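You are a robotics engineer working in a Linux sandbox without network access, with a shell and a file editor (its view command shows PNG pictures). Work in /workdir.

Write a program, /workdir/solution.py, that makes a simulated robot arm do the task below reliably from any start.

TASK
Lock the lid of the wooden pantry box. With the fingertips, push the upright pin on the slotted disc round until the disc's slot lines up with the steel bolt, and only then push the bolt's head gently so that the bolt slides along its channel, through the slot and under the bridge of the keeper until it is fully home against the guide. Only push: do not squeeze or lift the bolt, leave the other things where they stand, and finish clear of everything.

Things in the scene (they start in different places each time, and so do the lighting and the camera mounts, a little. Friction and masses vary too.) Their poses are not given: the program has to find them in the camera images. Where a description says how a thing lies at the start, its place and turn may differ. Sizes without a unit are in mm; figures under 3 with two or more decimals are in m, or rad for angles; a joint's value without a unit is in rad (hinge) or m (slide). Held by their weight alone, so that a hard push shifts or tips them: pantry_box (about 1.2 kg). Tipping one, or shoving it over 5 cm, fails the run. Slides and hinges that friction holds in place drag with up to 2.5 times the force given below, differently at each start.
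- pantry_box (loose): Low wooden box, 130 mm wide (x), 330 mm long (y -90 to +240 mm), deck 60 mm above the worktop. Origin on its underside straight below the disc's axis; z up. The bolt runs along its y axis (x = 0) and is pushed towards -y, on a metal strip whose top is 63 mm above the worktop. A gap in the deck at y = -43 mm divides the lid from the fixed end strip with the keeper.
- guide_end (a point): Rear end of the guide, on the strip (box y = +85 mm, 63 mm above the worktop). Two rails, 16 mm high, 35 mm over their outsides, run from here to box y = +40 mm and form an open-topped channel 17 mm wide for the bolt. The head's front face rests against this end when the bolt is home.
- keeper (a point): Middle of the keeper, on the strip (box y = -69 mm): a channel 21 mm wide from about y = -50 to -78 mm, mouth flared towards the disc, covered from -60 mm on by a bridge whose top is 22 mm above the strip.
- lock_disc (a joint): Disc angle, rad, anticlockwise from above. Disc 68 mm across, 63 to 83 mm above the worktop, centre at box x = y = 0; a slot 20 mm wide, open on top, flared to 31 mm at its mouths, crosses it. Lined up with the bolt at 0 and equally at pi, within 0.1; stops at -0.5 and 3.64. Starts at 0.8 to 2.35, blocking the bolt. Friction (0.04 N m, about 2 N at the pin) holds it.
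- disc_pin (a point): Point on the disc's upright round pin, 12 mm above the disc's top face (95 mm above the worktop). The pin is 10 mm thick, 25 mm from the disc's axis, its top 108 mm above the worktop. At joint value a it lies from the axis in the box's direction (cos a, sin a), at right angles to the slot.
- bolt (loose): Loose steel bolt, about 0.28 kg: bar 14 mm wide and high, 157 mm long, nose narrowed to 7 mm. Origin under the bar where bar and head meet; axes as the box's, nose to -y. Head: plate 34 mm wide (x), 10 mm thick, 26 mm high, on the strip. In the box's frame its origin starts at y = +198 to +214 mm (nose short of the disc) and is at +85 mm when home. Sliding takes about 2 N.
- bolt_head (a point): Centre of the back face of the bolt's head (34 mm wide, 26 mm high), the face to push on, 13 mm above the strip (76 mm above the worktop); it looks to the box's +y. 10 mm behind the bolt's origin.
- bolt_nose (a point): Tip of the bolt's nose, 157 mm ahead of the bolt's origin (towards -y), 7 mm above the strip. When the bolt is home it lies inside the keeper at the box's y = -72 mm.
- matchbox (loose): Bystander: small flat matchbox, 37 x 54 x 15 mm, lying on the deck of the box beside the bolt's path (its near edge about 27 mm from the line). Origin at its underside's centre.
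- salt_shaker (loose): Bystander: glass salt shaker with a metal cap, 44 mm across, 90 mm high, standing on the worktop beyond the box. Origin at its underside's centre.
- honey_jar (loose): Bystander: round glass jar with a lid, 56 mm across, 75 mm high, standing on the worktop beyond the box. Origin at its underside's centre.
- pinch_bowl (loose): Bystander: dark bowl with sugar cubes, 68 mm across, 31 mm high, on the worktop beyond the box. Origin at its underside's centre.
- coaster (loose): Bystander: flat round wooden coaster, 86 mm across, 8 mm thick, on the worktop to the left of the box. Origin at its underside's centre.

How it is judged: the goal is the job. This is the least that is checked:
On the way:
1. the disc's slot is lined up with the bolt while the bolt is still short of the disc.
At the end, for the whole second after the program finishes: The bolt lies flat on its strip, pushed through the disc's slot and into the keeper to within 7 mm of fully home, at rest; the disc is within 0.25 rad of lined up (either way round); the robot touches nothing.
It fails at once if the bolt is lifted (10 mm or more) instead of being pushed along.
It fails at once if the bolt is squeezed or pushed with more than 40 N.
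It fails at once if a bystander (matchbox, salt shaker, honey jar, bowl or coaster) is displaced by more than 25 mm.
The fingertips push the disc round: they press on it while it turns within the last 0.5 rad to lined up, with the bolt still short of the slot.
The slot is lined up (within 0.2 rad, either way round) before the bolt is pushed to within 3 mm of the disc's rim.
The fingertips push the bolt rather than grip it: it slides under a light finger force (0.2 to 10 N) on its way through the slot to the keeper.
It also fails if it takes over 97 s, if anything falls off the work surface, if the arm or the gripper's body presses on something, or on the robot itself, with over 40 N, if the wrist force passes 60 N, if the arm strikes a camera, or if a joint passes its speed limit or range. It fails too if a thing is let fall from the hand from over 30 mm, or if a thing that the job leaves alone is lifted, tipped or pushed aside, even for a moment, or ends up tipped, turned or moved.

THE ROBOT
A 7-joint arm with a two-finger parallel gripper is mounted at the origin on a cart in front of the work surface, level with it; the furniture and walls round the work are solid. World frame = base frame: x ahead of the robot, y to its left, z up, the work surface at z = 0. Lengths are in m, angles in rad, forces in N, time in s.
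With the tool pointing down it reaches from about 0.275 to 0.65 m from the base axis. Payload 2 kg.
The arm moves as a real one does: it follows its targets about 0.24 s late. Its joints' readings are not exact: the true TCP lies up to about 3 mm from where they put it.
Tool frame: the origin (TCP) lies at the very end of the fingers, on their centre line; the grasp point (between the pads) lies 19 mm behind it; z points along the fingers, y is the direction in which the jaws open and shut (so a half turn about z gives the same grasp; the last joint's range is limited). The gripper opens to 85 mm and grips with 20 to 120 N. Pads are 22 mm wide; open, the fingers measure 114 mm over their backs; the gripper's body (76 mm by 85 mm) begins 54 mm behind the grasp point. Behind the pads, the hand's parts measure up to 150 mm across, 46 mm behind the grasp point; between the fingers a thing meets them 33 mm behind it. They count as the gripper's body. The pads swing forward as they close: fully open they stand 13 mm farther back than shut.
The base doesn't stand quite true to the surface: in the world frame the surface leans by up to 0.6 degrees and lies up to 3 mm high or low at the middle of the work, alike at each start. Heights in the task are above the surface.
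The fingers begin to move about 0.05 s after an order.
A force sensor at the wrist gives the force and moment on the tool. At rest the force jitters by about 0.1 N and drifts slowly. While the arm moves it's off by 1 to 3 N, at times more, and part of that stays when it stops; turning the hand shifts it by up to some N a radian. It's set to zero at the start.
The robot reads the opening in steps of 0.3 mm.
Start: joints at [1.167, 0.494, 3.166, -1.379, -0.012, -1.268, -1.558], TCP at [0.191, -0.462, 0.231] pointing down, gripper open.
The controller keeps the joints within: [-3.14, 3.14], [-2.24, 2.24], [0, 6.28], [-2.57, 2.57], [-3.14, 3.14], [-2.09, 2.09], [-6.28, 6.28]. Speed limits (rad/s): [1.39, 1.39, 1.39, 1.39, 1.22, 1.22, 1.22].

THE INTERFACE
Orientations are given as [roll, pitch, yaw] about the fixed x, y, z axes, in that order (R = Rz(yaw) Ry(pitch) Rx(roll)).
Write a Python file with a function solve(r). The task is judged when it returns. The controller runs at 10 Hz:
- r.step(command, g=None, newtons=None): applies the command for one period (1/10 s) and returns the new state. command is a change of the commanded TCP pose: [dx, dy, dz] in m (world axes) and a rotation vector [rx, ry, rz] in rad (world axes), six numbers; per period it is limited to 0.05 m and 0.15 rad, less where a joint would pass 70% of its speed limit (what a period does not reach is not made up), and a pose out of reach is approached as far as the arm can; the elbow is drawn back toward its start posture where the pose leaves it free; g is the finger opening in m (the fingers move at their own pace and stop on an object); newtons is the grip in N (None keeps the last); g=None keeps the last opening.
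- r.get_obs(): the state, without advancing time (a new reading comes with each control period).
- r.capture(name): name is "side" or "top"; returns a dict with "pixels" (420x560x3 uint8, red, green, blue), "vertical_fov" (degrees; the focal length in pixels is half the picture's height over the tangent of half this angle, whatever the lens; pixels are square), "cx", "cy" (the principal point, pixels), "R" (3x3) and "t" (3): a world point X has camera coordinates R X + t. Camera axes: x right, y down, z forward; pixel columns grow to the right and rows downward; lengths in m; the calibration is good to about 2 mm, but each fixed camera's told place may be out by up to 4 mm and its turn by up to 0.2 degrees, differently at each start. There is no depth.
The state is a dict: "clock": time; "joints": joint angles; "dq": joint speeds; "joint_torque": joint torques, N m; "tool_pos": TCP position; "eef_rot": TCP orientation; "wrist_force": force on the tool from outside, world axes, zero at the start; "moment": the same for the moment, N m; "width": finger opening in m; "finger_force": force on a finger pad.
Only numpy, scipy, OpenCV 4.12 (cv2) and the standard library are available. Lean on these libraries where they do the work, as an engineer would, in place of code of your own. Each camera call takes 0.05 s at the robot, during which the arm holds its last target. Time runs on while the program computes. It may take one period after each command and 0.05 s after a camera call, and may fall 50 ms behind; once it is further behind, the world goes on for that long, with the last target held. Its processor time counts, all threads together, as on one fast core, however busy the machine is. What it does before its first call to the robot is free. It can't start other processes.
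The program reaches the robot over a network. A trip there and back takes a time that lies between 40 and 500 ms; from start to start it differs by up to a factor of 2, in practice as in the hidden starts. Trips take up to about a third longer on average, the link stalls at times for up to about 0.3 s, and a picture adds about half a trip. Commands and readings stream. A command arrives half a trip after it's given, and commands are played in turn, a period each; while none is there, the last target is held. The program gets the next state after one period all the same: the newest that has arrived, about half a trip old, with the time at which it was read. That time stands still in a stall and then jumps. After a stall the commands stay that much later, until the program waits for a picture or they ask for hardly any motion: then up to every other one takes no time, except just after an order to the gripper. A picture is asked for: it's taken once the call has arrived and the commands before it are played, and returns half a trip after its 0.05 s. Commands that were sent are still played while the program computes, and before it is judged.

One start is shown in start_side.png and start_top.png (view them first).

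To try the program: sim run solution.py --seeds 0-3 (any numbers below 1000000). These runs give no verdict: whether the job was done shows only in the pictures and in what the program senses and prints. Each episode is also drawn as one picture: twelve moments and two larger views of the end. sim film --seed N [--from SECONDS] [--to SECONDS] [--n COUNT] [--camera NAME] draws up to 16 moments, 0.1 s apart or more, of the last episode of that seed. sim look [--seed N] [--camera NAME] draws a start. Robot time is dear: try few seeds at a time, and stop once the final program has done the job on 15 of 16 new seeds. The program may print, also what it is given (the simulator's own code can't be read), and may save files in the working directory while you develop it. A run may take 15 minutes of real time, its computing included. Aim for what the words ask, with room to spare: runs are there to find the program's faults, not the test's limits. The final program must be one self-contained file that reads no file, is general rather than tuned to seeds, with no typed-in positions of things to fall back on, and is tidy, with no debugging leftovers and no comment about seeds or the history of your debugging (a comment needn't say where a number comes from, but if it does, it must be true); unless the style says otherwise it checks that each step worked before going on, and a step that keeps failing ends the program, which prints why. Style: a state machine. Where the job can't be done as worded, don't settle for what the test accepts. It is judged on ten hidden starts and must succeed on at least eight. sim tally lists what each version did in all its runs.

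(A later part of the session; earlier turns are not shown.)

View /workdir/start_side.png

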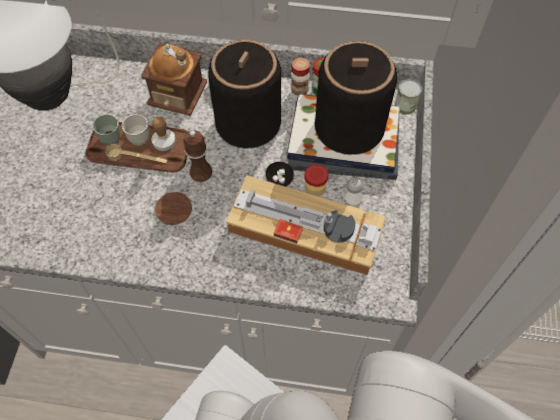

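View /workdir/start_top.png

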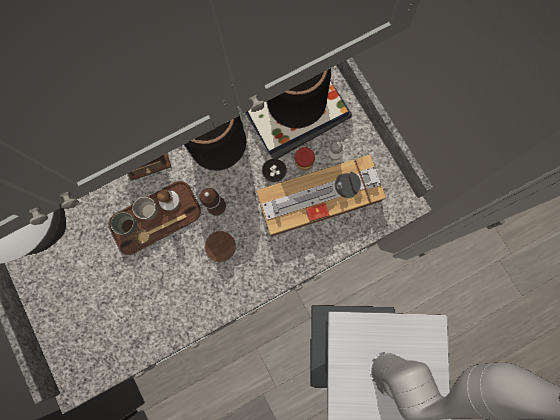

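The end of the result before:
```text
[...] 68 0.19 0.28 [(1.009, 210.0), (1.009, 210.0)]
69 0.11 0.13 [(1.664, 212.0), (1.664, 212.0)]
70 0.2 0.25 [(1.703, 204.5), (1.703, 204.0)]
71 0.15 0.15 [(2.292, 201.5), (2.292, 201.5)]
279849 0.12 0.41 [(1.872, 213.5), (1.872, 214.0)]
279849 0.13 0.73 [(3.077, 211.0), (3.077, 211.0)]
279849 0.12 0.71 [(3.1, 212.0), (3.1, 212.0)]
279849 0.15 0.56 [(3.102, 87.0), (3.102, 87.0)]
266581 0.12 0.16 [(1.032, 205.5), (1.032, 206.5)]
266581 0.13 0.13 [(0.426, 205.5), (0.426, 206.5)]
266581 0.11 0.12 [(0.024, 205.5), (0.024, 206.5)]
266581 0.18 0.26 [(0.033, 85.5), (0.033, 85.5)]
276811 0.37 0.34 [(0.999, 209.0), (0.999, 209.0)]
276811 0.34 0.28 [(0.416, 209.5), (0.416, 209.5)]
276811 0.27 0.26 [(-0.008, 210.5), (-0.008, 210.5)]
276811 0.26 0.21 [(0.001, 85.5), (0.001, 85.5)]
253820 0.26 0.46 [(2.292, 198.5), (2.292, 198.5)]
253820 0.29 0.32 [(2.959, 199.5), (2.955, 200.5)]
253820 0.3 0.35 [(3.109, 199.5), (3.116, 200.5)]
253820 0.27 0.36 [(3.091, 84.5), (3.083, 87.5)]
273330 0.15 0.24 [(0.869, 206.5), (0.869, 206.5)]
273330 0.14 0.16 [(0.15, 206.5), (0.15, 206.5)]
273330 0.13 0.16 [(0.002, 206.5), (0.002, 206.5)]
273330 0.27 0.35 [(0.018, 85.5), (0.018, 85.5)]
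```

```bash
cd /workdir; sim run solution.py --seeds 1000-1005
```

```text
seed 1000: ran (54.08 s, 5.25 s of it while the program computed)
  peaks (forces smoothed over 0.04 s; joint_speed as a share of its limit): {'wrist_N': 3.84, 'joint_speed': 0.61}
  printed:
      2.1 s  slot -0.874 rad from lined up, bolt 118.0 mm from home, box at [0.452 0.099 0.221]
     12.7 s  pushed the pin with 2.3 N
     18.9 s  slot -0.327 rad from lined up, bolt 117.0 mm from home, box at [0.452 0.099 0.223]
     26.5 s  pushed the pin with 3.4 N
     32.6 s  slot -0.013 rad from lined up, bolt 117.0 mm from home, box at [0.452 0.099 0.223]
     46.6 s  slid the bolt with 1.0 N; stop felt
     52.6 s  slot -0.019 rad from lined up, bolt 0.0 mm from home, box at [0.453 0.1   0.223]
     52.6 s  locked: the bolt is home and the hand is clear
seed 1001: ran (54.69 s, 5.27 s of it while the program computed)
  peaks (forces smoothed over 0.04 s; joint_speed as a share of its limit): {'wrist_N': 3.96, 'joint_speed': 0.63}
  printed:
      2.1 s  slot +1.370 rad from lined up, bolt 116.0 mm from home, box at [0.443 0.132 0.449]
     14.7 s  pushed the pin with 2.1 N
     20.8 s  slot +0.244 rad from lined up, bolt 117.5 mm from home, box at [0.443 0.131 0.45 ]
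     28.0 s  pushed the pin with 2.7 N
     34.0 s  slot +0.007 rad from lined up, bolt 116.0 mm from home, box at [0.442 0.131 0.45 ]
     47.7 s  slid the bolt with 1.4 N; stop felt
     53.2 s  slot -0.001 rad from lined up, bolt -1.5 mm from home, box at [0.444 0.132 0.452]
     53.2 s  locked: the bolt is home and the hand is clear
seed 1002: ran (54.33 s, 5.38 s of it while the program computed)
  peaks (forces smoothed over 0.04 s; joint_speed as a share of its limit): {'wrist_N': 4.89, 'joint_speed': 0.66}
  printed:
      2.1 s  slot +1.001 rad from lined up, bolt 122.5 mm from home, box at [0.433 0.061 0.288]
     12.9 s  pushed the pin with 2.8 N
     19.0 s  slot +0.234 rad from lined up, bolt 122.5 mm from home, box at [0.432 0.061 0.289]
     26.6 s  pushed the pin with 3.9 N
     32.8 s  slot +0.025 rad from lined up, bolt 122.0 mm from home, box at [0.432 0.061 0.29 ]
     46.8 s  slid the bolt with 1.3 N; stop felt
     52.9 s  slot +0.031 rad from lined up, bolt 2.0 mm from home, box at [0.433 0.061 0.286]
     52.9 s  locked: the bolt is home and the hand is clear
seed 1003: ran (56.11 s, 5.32 s of it while the program computed)
  peaks (forces smoothed over 0.04 s; joint_speed as a share of its limit): {'wrist_N': 3.69, 'joint_speed': 0.64}
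  printed:
      2.5 s  slot -0.941 rad from lined up, bolt 125.0 mm from home, box at [0.44  0.106 0.382]
     13.4 s  pushed the pin with 1.3 N
     19.7 s  slot -0.362 rad from lined up, bolt 124.5 mm from home, box at [0.44  0.106 0.382]
     27.5 s  pushed the pin with 1.9 N
     33.8 s  slot -0.003 rad from lined up, bolt 125.5 mm from home, box at [0.44  0.106 0.383]
     48.2 s  slid the bolt with 0.8 N; stop felt
     54.6 s  slot -0.001 rad from lined up, bolt -0.5 mm from home, box at [0.441 0.106 0.382]
     54.6 s  locked: the bolt is home and the hand is clear
seed 1004: ran (58.22 s, 5.37 s of it while the program computed)
  peaks (forces smoothed over 0.04 s; joint_speed as a share of its limit): {'wrist_N': 3.95, 'joint_speed': 0.65}
  printed:
      2.5 s  slot +1.104 rad from lined up, bolt 127.5 mm from home, box at [0.438 0.072 0.284]
     14.3 s  pushed the pin with 2.4 N
     20.9 s  slot +0.216 rad from lined up, bolt 125.5 mm from home, box at [0.439 0.071 0.284]
     28.7 s  pushed the pin with 2.9 N
     35.4 s  slot +0.012 rad from lined up, bolt 125.5 mm from home, box at [0.439 0.071 0.283]
     50.0 s  slid the bolt with 1.0 N; stop felt
     56.7 s  slot +0.000 rad from lined up, bolt -1.0 mm from home, box at [0.439 0.072 0.282]
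     56.7 s  locked: the bolt is home and the hand is clear
seed 1005: ran (52.76 s, 5.3 s of it while the program computed)
  peaks (forces smoothed over 0.04 s; joint_speed as a share of its limit): {'wrist_N': 4.11, 'joint_speed': 0.62}
  printed:
      2.0 s  slot -0.947 rad from lined up, bolt 130.5 mm from home, box at [0.418 0.159 0.376]
     12.7 s  pushed the pin with 2.1 N
     18.5 s  slot -0.326 rad from lined up, bolt 130.5 mm from home, box at [0.418 0.159 0.377]
     25.6 s  pushed the pin with 3.1 N
     31.3 s  slot +0.003 rad from lined up, bolt 130.5 mm from home, box at [0.418 0.159 0.376]
     45.8 s  slid the bolt with 1.6 N; stop felt
     51.3 s  slot -0.009 rad from lined up, bolt 3.0 mm from home, box at [0.419 0.159 0.376]
     51.3 s  locked: the bolt is home and the hand is clear
seed 1000 drawn, picture: /workdir/pics/film_14_1000.png
seed 1001 drawn, picture: /workdir/pics/film_14_1001.png
seed 1002 drawn, picture: /workdir/pics/film_14_1002.png
seed 1003 drawn, picture: /workdir/pics/film_14_1003.png
seed 1004 drawn, picture: /workdir/pics/film_14_1004.png
seed 1005 drawn, picture: /workdir/pics/film_14_1005.png
6 run
```

```bash
cd /workdir; sim run solution.py --seeds 1006-1010; sim run solution.py --seeds 1011-1015; python3 -c "
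import cv2,glob,numpy as np
T=[]
for s in range(1000,1016):
    im=cv2.imread(glob.glob(f'pics/film_*_{s}.png')[0])
    a=cv2.resize(im[45:185,70:250],(360,280),interpolation=cv2.INTER_CUBIC);b=im[675+90:675+370,740:1100]
    t=np.hstack([a,b]);cv2.putText(t,str(s),(5,20),0,.7,(0,255,255),2);T.append(t)
for k in (0,1): cv2.imwrite(f'm{k+1}.png',cv2.resize(np.vstack([np.hstack(T[i:i+2]) for i in range(8*k,8*k+8,2)]),None,fx=1.3,fy=1.3,interpolation=cv2.INTER_CUBIC))
"; sim tally
```

View /workdir/m1.png

View /workdir/m2.png

```text
seed 1006: ran (54.51 s, 5.57 s of it while the program computed)
  peaks (forces smoothed over 0.04 s; joint_speed as a share of its limit): {'wrist_N': 3.69, 'joint_speed': 0.62}
  printed:
      2.3 s  slot +0.936 rad from lined up, bolt 117.5 mm from home, box at [0.444 0.069 0.237]
     12.7 s  pushed the pin with 1.5 N
     19.1 s  slot +0.354 rad from lined up, bolt 119.0 mm from home, box at [0.444 0.068 0.237]
     26.8 s  pushed the pin with 1.8 N
     33.2 s  slot -0.015 rad from lined up, bolt 119.0 mm from home, box at [0.444 0.069 0.239]
     47.2 s  slid the bolt with 1.2 N; stop felt
     53.1 s  slot -0.021 rad from lined up, bolt 0.5 mm from home, box at [0.445 0.069 0.235]
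     53.1 s  locked: the bolt is home and the hand is clear
seed 1007: ran (57.38 s, 5.25 s of it while the program computed)
  peaks (forces smoothed over 0.04 s; joint_speed as a share of its limit): {'wrist_N': 4.09, 'joint_speed': 0.64}
  printed:
      2.6 s  slot +0.997 rad from lined up, bolt 129.0 mm from home, box at [0.431 0.075 0.221]
     13.7 s  pushed the pin with 2.7 N
     20.4 s  slot +0.294 rad from lined up, bolt 129.5 mm from home, box at [0.431 0.074 0.222]
     28.2 s  pushed the pin with 3.4 N
     34.9 s  slot +0.002 rad from lined up, bolt 129.0 mm from home, box at [0.431 0.074 0.224]
     49.6 s  slid the bolt with 0.9 N; stop felt
     55.9 s  slot -0.020 rad from lined up, bolt 2.5 mm from home, box at [0.431 0.075 0.221]
     55.9 s  locked: the bolt is home and the hand is clear
seed 1008: ran (58.4 s, 5.95 s of it while the program computed)
  peaks (forces smoothed over 0.04 s; joint_speed as a share of its limit): {'wrist_N': 4.88, 'joint_speed': 0.69}
  printed:
      2.4 s  slot +1.197 rad from lined up, bolt 127.0 mm from home, box at [0.462 0.051 0.495]
     14.6 s  pushed the pin with 2.3 N
     21.4 s  slot +0.274 rad from lined up, bolt 127.0 mm from home, box at [0.463 0.051 0.496]
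     29.2 s  pushed the pin with 3.1 N
     36.1 s  slot +0.021 rad from lined up, bolt 126.5 mm from home, box at [0.463 0.051 0.497]
     50.6 s  slid the bolt with 1.8 N; stop felt
     56.9 s  slot +0.016 rad from lined up, bolt 1.0 mm from home, box at [0.464 0.051 0.498]
     56.9 s  locked: the bolt is home and the hand is clear
seed 1009: ran (57.89 s, 5.07 s of it while the program computed)
  peaks (forces smoothed over 0.04 s; joint_speed as a share of its limit): {'wrist_N': 3.91, 'joint_speed': 0.62}
  printed:
      2.3 s  slot -1.544 rad from lined up, bolt 124.5 mm from home, box at [0.46  0.071 0.249]
     15.3 s  pushed the pin with 1.7 N
     21.6 s  slot -0.248 rad from lined up, bolt 124.5 mm from home, box at [0.459 0.071 0.249]
     29.1 s  pushed the pin with 2.5 N
     35.5 s  slot +0.000 rad from lined up, bolt 124.5 mm from home, box at [0.459 0.071 0.25 ]
     50.2 s  slid the bolt with 1.1 N; stop felt
     56.4 s  slot -0.014 rad from lined up, bolt 0.0 mm from home, box at [0.46  0.071 0.248]
     56.4 s  locked: the bolt is home and the hand is clear
seed 1010: ran (56.7 s, 5.09 s of it while the program computed)
  peaks (forces smoothed over 0.04 s; joint_speed as a share of its limit): {'wrist_N': 4.58, 'joint_speed': 0.65}
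  printed:
      2.1 s  slot +0.938 rad from lined up, bolt 125.0 mm from home, box at [0.458 0.077 0.495]
     13.4 s  pushed the pin with 3.8 N
     19.9 s  slot +0.511 rad from lined up, bolt 125.0 mm from home, box at [0.458 0.077 0.493]
     28.2 s  pushed the pin with 4.0 N
     34.4 s  slot -0.011 rad from lined up, bolt 125.5 mm from home, box at [0.458 0.077 0.494]
     49.0 s  slid the bolt with 1.5 N; stop felt
     55.2 s  slot -0.019 rad from lined up, bolt 0.5 mm from home, box at [0.459 0.078 0.495]
     55.2 s  locked: the bolt is home and the hand is clear
seed 1006 drawn, picture: /workdir/pics/film_19_1006.png
seed 1007 drawn, picture: /workdir/pics/film_19_1007.png
seed 1008 drawn, picture: /workdir/pics/film_19_1008.png
seed 1009 drawn, picture: /workdir/pics/film_19_1009.png
seed 1010 drawn, picture: /workdir/pics/film_19_1010.png
5 run
seed 1011: ran (55.25 s, 5.53 s of it while the program computed)
  peaks (forces smoothed over 0.04 s; joint_speed as a share of its limit): {'wrist_N': 4.3, 'joint_speed': 0.62}
  printed:
      2.1 s  slot -1.307 rad from lined up, bolt 120.0 mm from home, box at [0.436 0.086 0.178]
     14.3 s  pushed the pin with 3.1 N
     20.2 s  slot -0.287 rad from lined up, bolt 119.5 mm from home, box at [0.436 0.086 0.176]
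     27.9 s  pushed the pin with 3.8 N
     33.9 s  slot +0.006 rad from lined up, bolt 119.0 mm from home, box at [0.436 0.086 0.178]
     47.8 s  slid the bolt with 0.8 N; stop felt
     53.8 s  slot +0.004 rad from lined up, bolt -0.5 mm from home, box at [0.436 0.086 0.178]
     53.8 s  locked: the bolt is home and the hand is clear
seed 1012: ran (54.95 s, 5.31 s of it while the program computed)
  peaks (forces smoothed over 0.04 s; joint_speed as a share of its limit): {'wrist_N': 4.98, 'joint_speed': 0.64}
  printed:
      2.3 s  slot +1.089 rad from lined up, bolt 124.0 mm from home, box at [0.427 0.124 0.45 ]
     13.6 s  pushed the pin with 2.8 N
     19.6 s  slot +0.299 rad from lined up, bolt 124.0 mm from home, box at [0.427 0.124 0.45 ]
     27.1 s  pushed the pin with 3.8 N
     33.3 s  slot +0.005 rad from lined up, bolt 124.0 mm from home, box at [0.427 0.124 0.45 ]
     47.4 s  slid the bolt with 1.1 N; stop felt
     53.5 s  slot +0.012 rad from lined up, bolt 0.0 mm from home, box at [0.427 0.124 0.45 ]
     53.5 s  locked: the bolt is home and the hand is clear
seed 1013: ran (58.24 s, 5.22 s of it while the program computed)
  peaks (forces smoothed over 0.04 s; joint_speed as a share of its limit): {'wrist_N': 4.45, 'joint_speed': 0.66}
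  printed:
      2.6 s  slot -1.555 rad from lined up, bolt 116.0 mm from home, box at [0.405 0.131 0.306]
     16.0 s  pushed the pin with 1.5 N
     22.3 s  slot -0.312 rad from lined up, bolt 116.5 mm from home, box at [0.405 0.131 0.307]
     30.1 s  pushed the pin with 2.1 N
     36.5 s  slot +0.008 rad from lined up, bolt 116.5 mm from home, box at [0.405 0.131 0.308]
     50.6 s  slid the bolt with 1.0 N; stop felt
     56.6 s  slot +0.015 rad from lined up, bolt -1.0 mm from home, box at [0.405 0.132 0.31 ]
     56.6 s  locked: the bolt is home and the hand is clear
seed 1014: ran (53.88 s, 5.54 s of it while the program computed)
  peaks (forces smoothed over 0.04 s; joint_speed as a share of its limit): {'wrist_N': 3.92, 'joint_speed': 0.66}
  printed:
      2.5 s  slot +1.110 rad from lined up, bolt 117.0 mm from home, box at [0.387 0.172 0.496]
     13.8 s  pushed the pin with 3.1 N
     19.7 s  slot +0.295 rad from lined up, bolt 117.0 mm from home, box at [0.387 0.172 0.497]
     26.9 s  pushed the pin with 3.2 N
     32.8 s  slot -0.022 rad from lined up, bolt 116.0 mm from home, box at [0.387 0.172 0.498]
     46.5 s  slid the bolt with 0.9 N; stop felt
     52.2 s  slot -0.003 rad from lined up, bolt 1.5 mm from home, box at [0.388 0.173 0.498]
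     52.2 s  locked: the bolt is home and the hand is clear
seed 1015: ran (54.81 s, 5.31 s of it while the program computed)
  peaks (forces smoothed over 0.04 s; joint_speed as a share of its limit): {'wrist_N': 4.32, 'joint_speed': 0.61}
  printed:
      2.1 s  slot -1.112 rad from lined up, bolt 115.5 mm from home, box at [0.438 0.106 0.183]
     13.5 s  pushed the pin with 2.1 N
     19.3 s  slot -0.541 rad from lined up, bolt 115.5 mm from home, box at [0.437 0.105 0.182]
     27.3 s  pushed the pin with 3.1 N
     33.3 s  slot +0.002 rad from lined up, bolt 116.0 mm from home, box at [0.437 0.105 0.183]
     47.4 s  slid the bolt with 1.9 N; stop felt
     53.4 s  slot -0.009 rad from lined up, bolt -0.5 mm from home, box at [0.439 0.106 0.184]
     53.4 s  locked: the bolt is home and the hand is clear
seed 1011 drawn, picture: /workdir/pics/film_24_1011.png
seed 1012 drawn, picture: /workdir/pics/film_24_1012.png
seed 1013 drawn, picture: /workdir/pics/film_24_1013.png
seed 1014 drawn, picture: /workdir/pics/film_24_1014.png
seed 1015 drawn, picture: /workdir/pics/film_24_1015.png
5 run
version 1, grab.py: 2 runs, on seeds 0-1; peak wrist force 0 N, highest fall 0 mm, largest shift of a thing to be left alone 0 mm
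version 2, logged.py: 1 runs, on seeds 0; peak wrist force 6 N, highest fall 0 mm, largest shift of a thing to be left alone 0 mm
version 3, logged.py: 3 runs, on seeds 1-2,20; peak wrist force 4 N, highest fall 0 mm, largest shift of a thing to be left alone 0 mm
version 4, logged.py: 2 runs, on seeds 2-3; peak wrist force 5 N, highest fall 0 mm, largest shift of a thing to be left alone 0 mm
version 5, solution.py as it stands: 16 runs, on seeds 1000-1015; peak wrist force 5 N, highest fall 0 mm, largest shift of a thing to be left alone 0 mm
```

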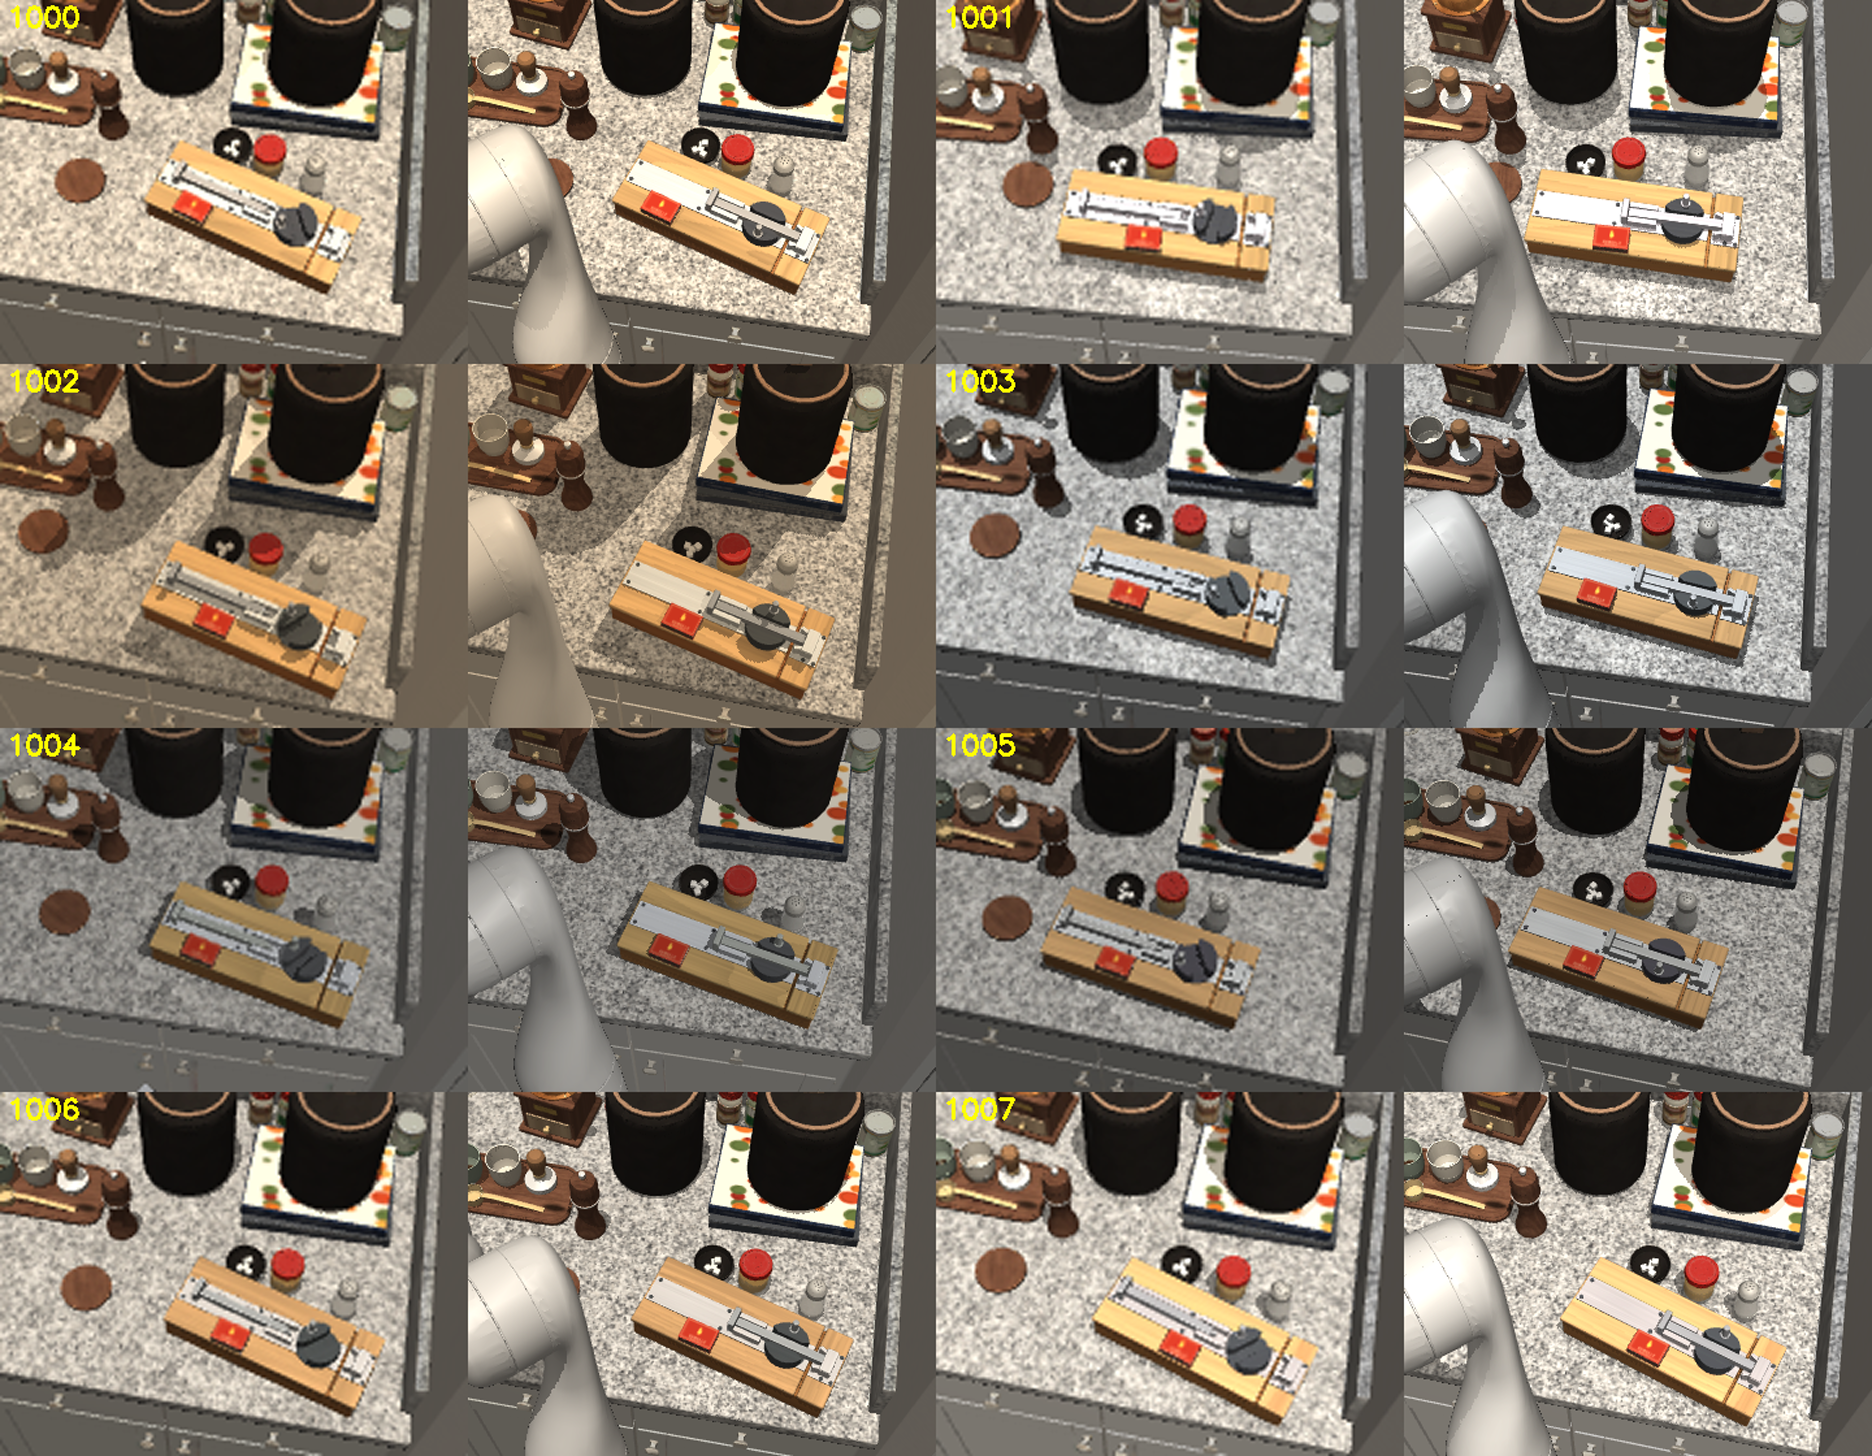

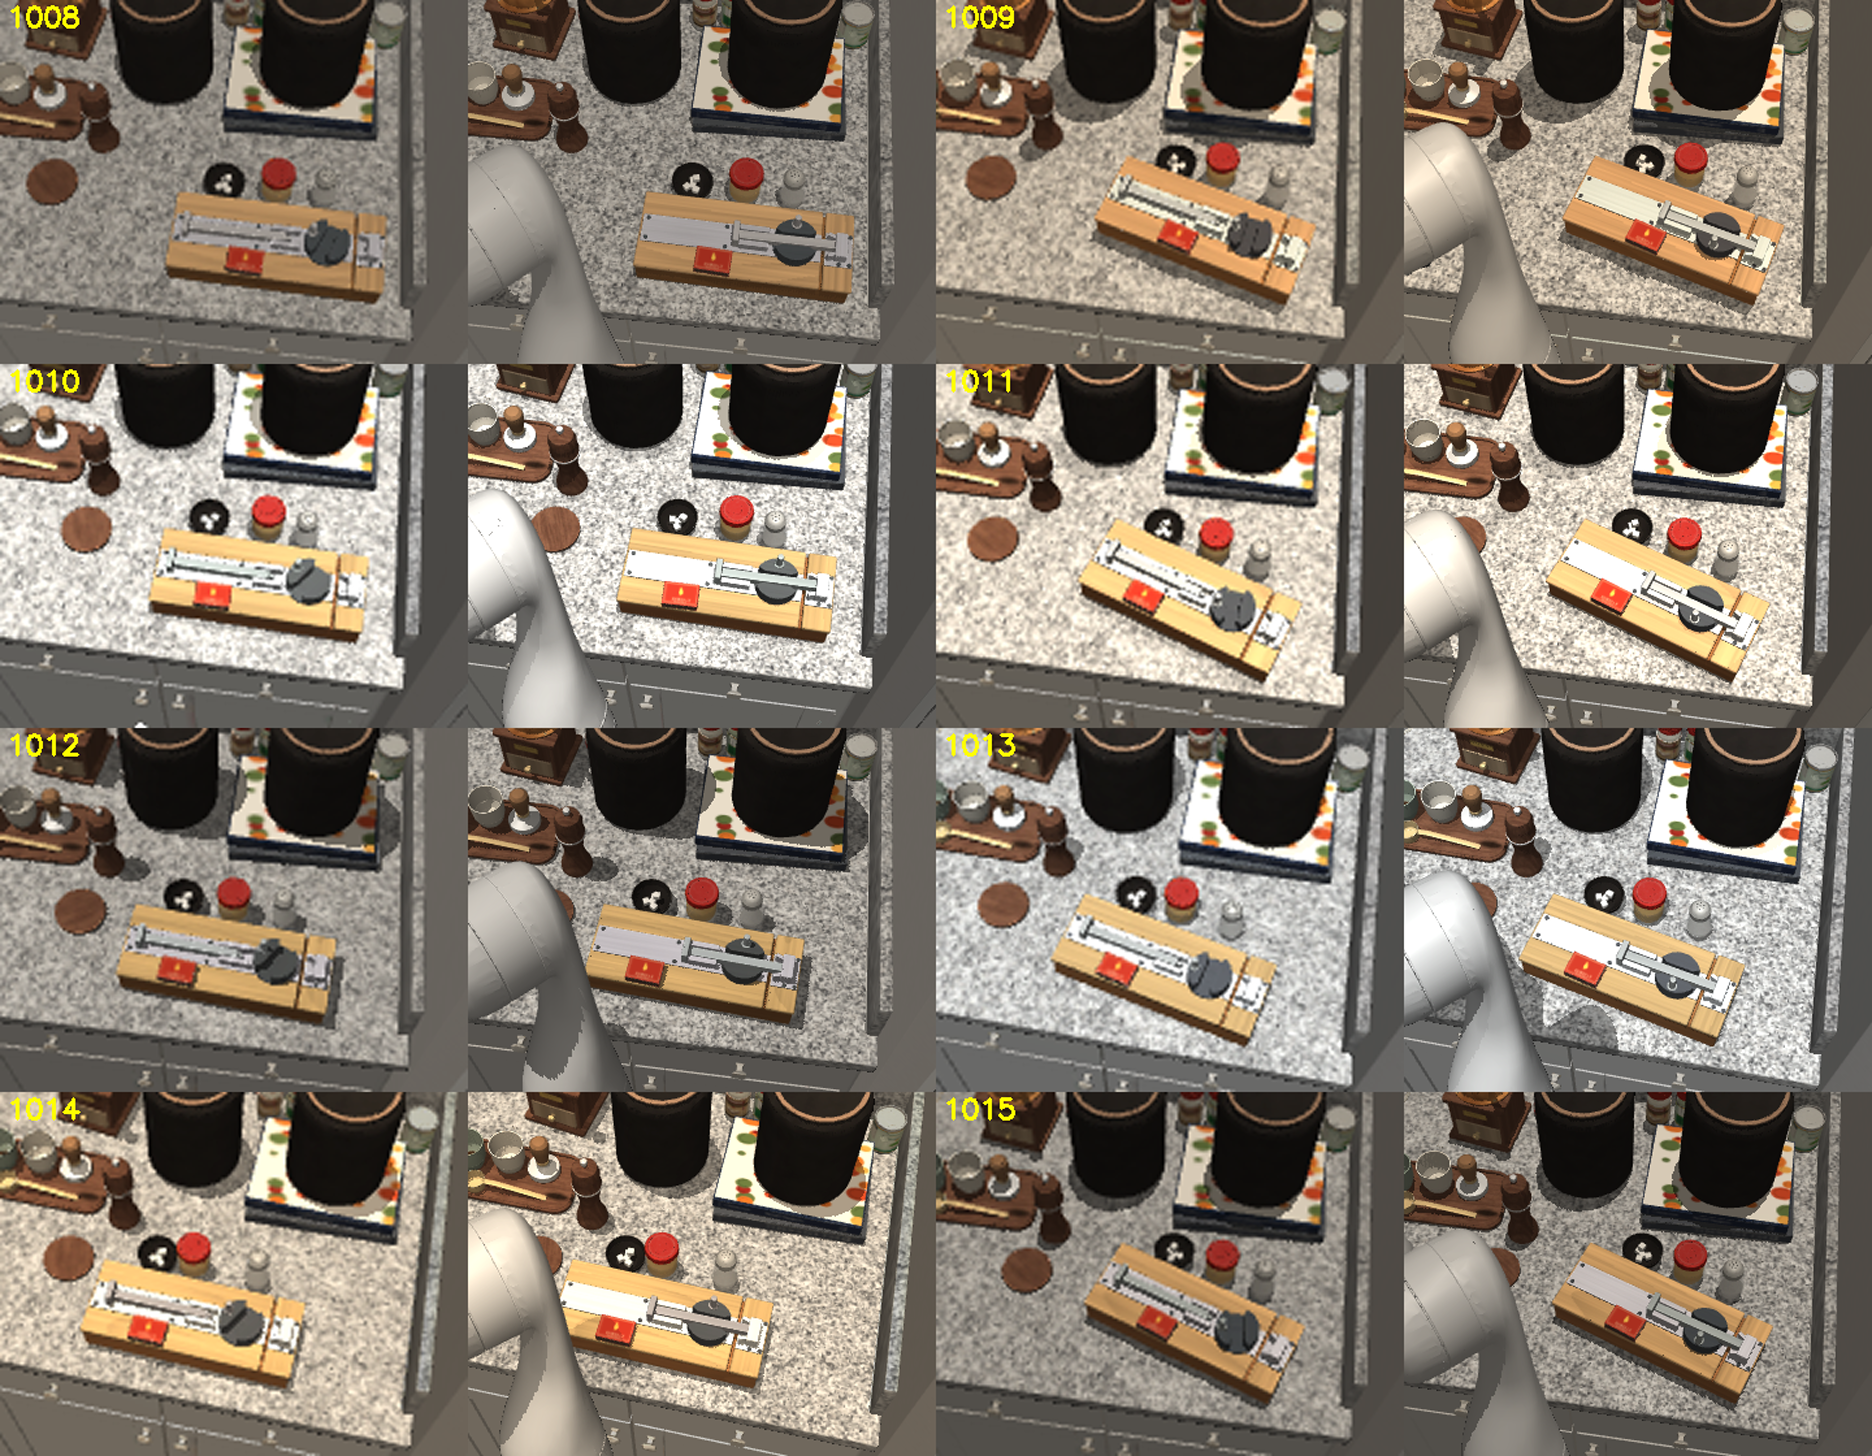

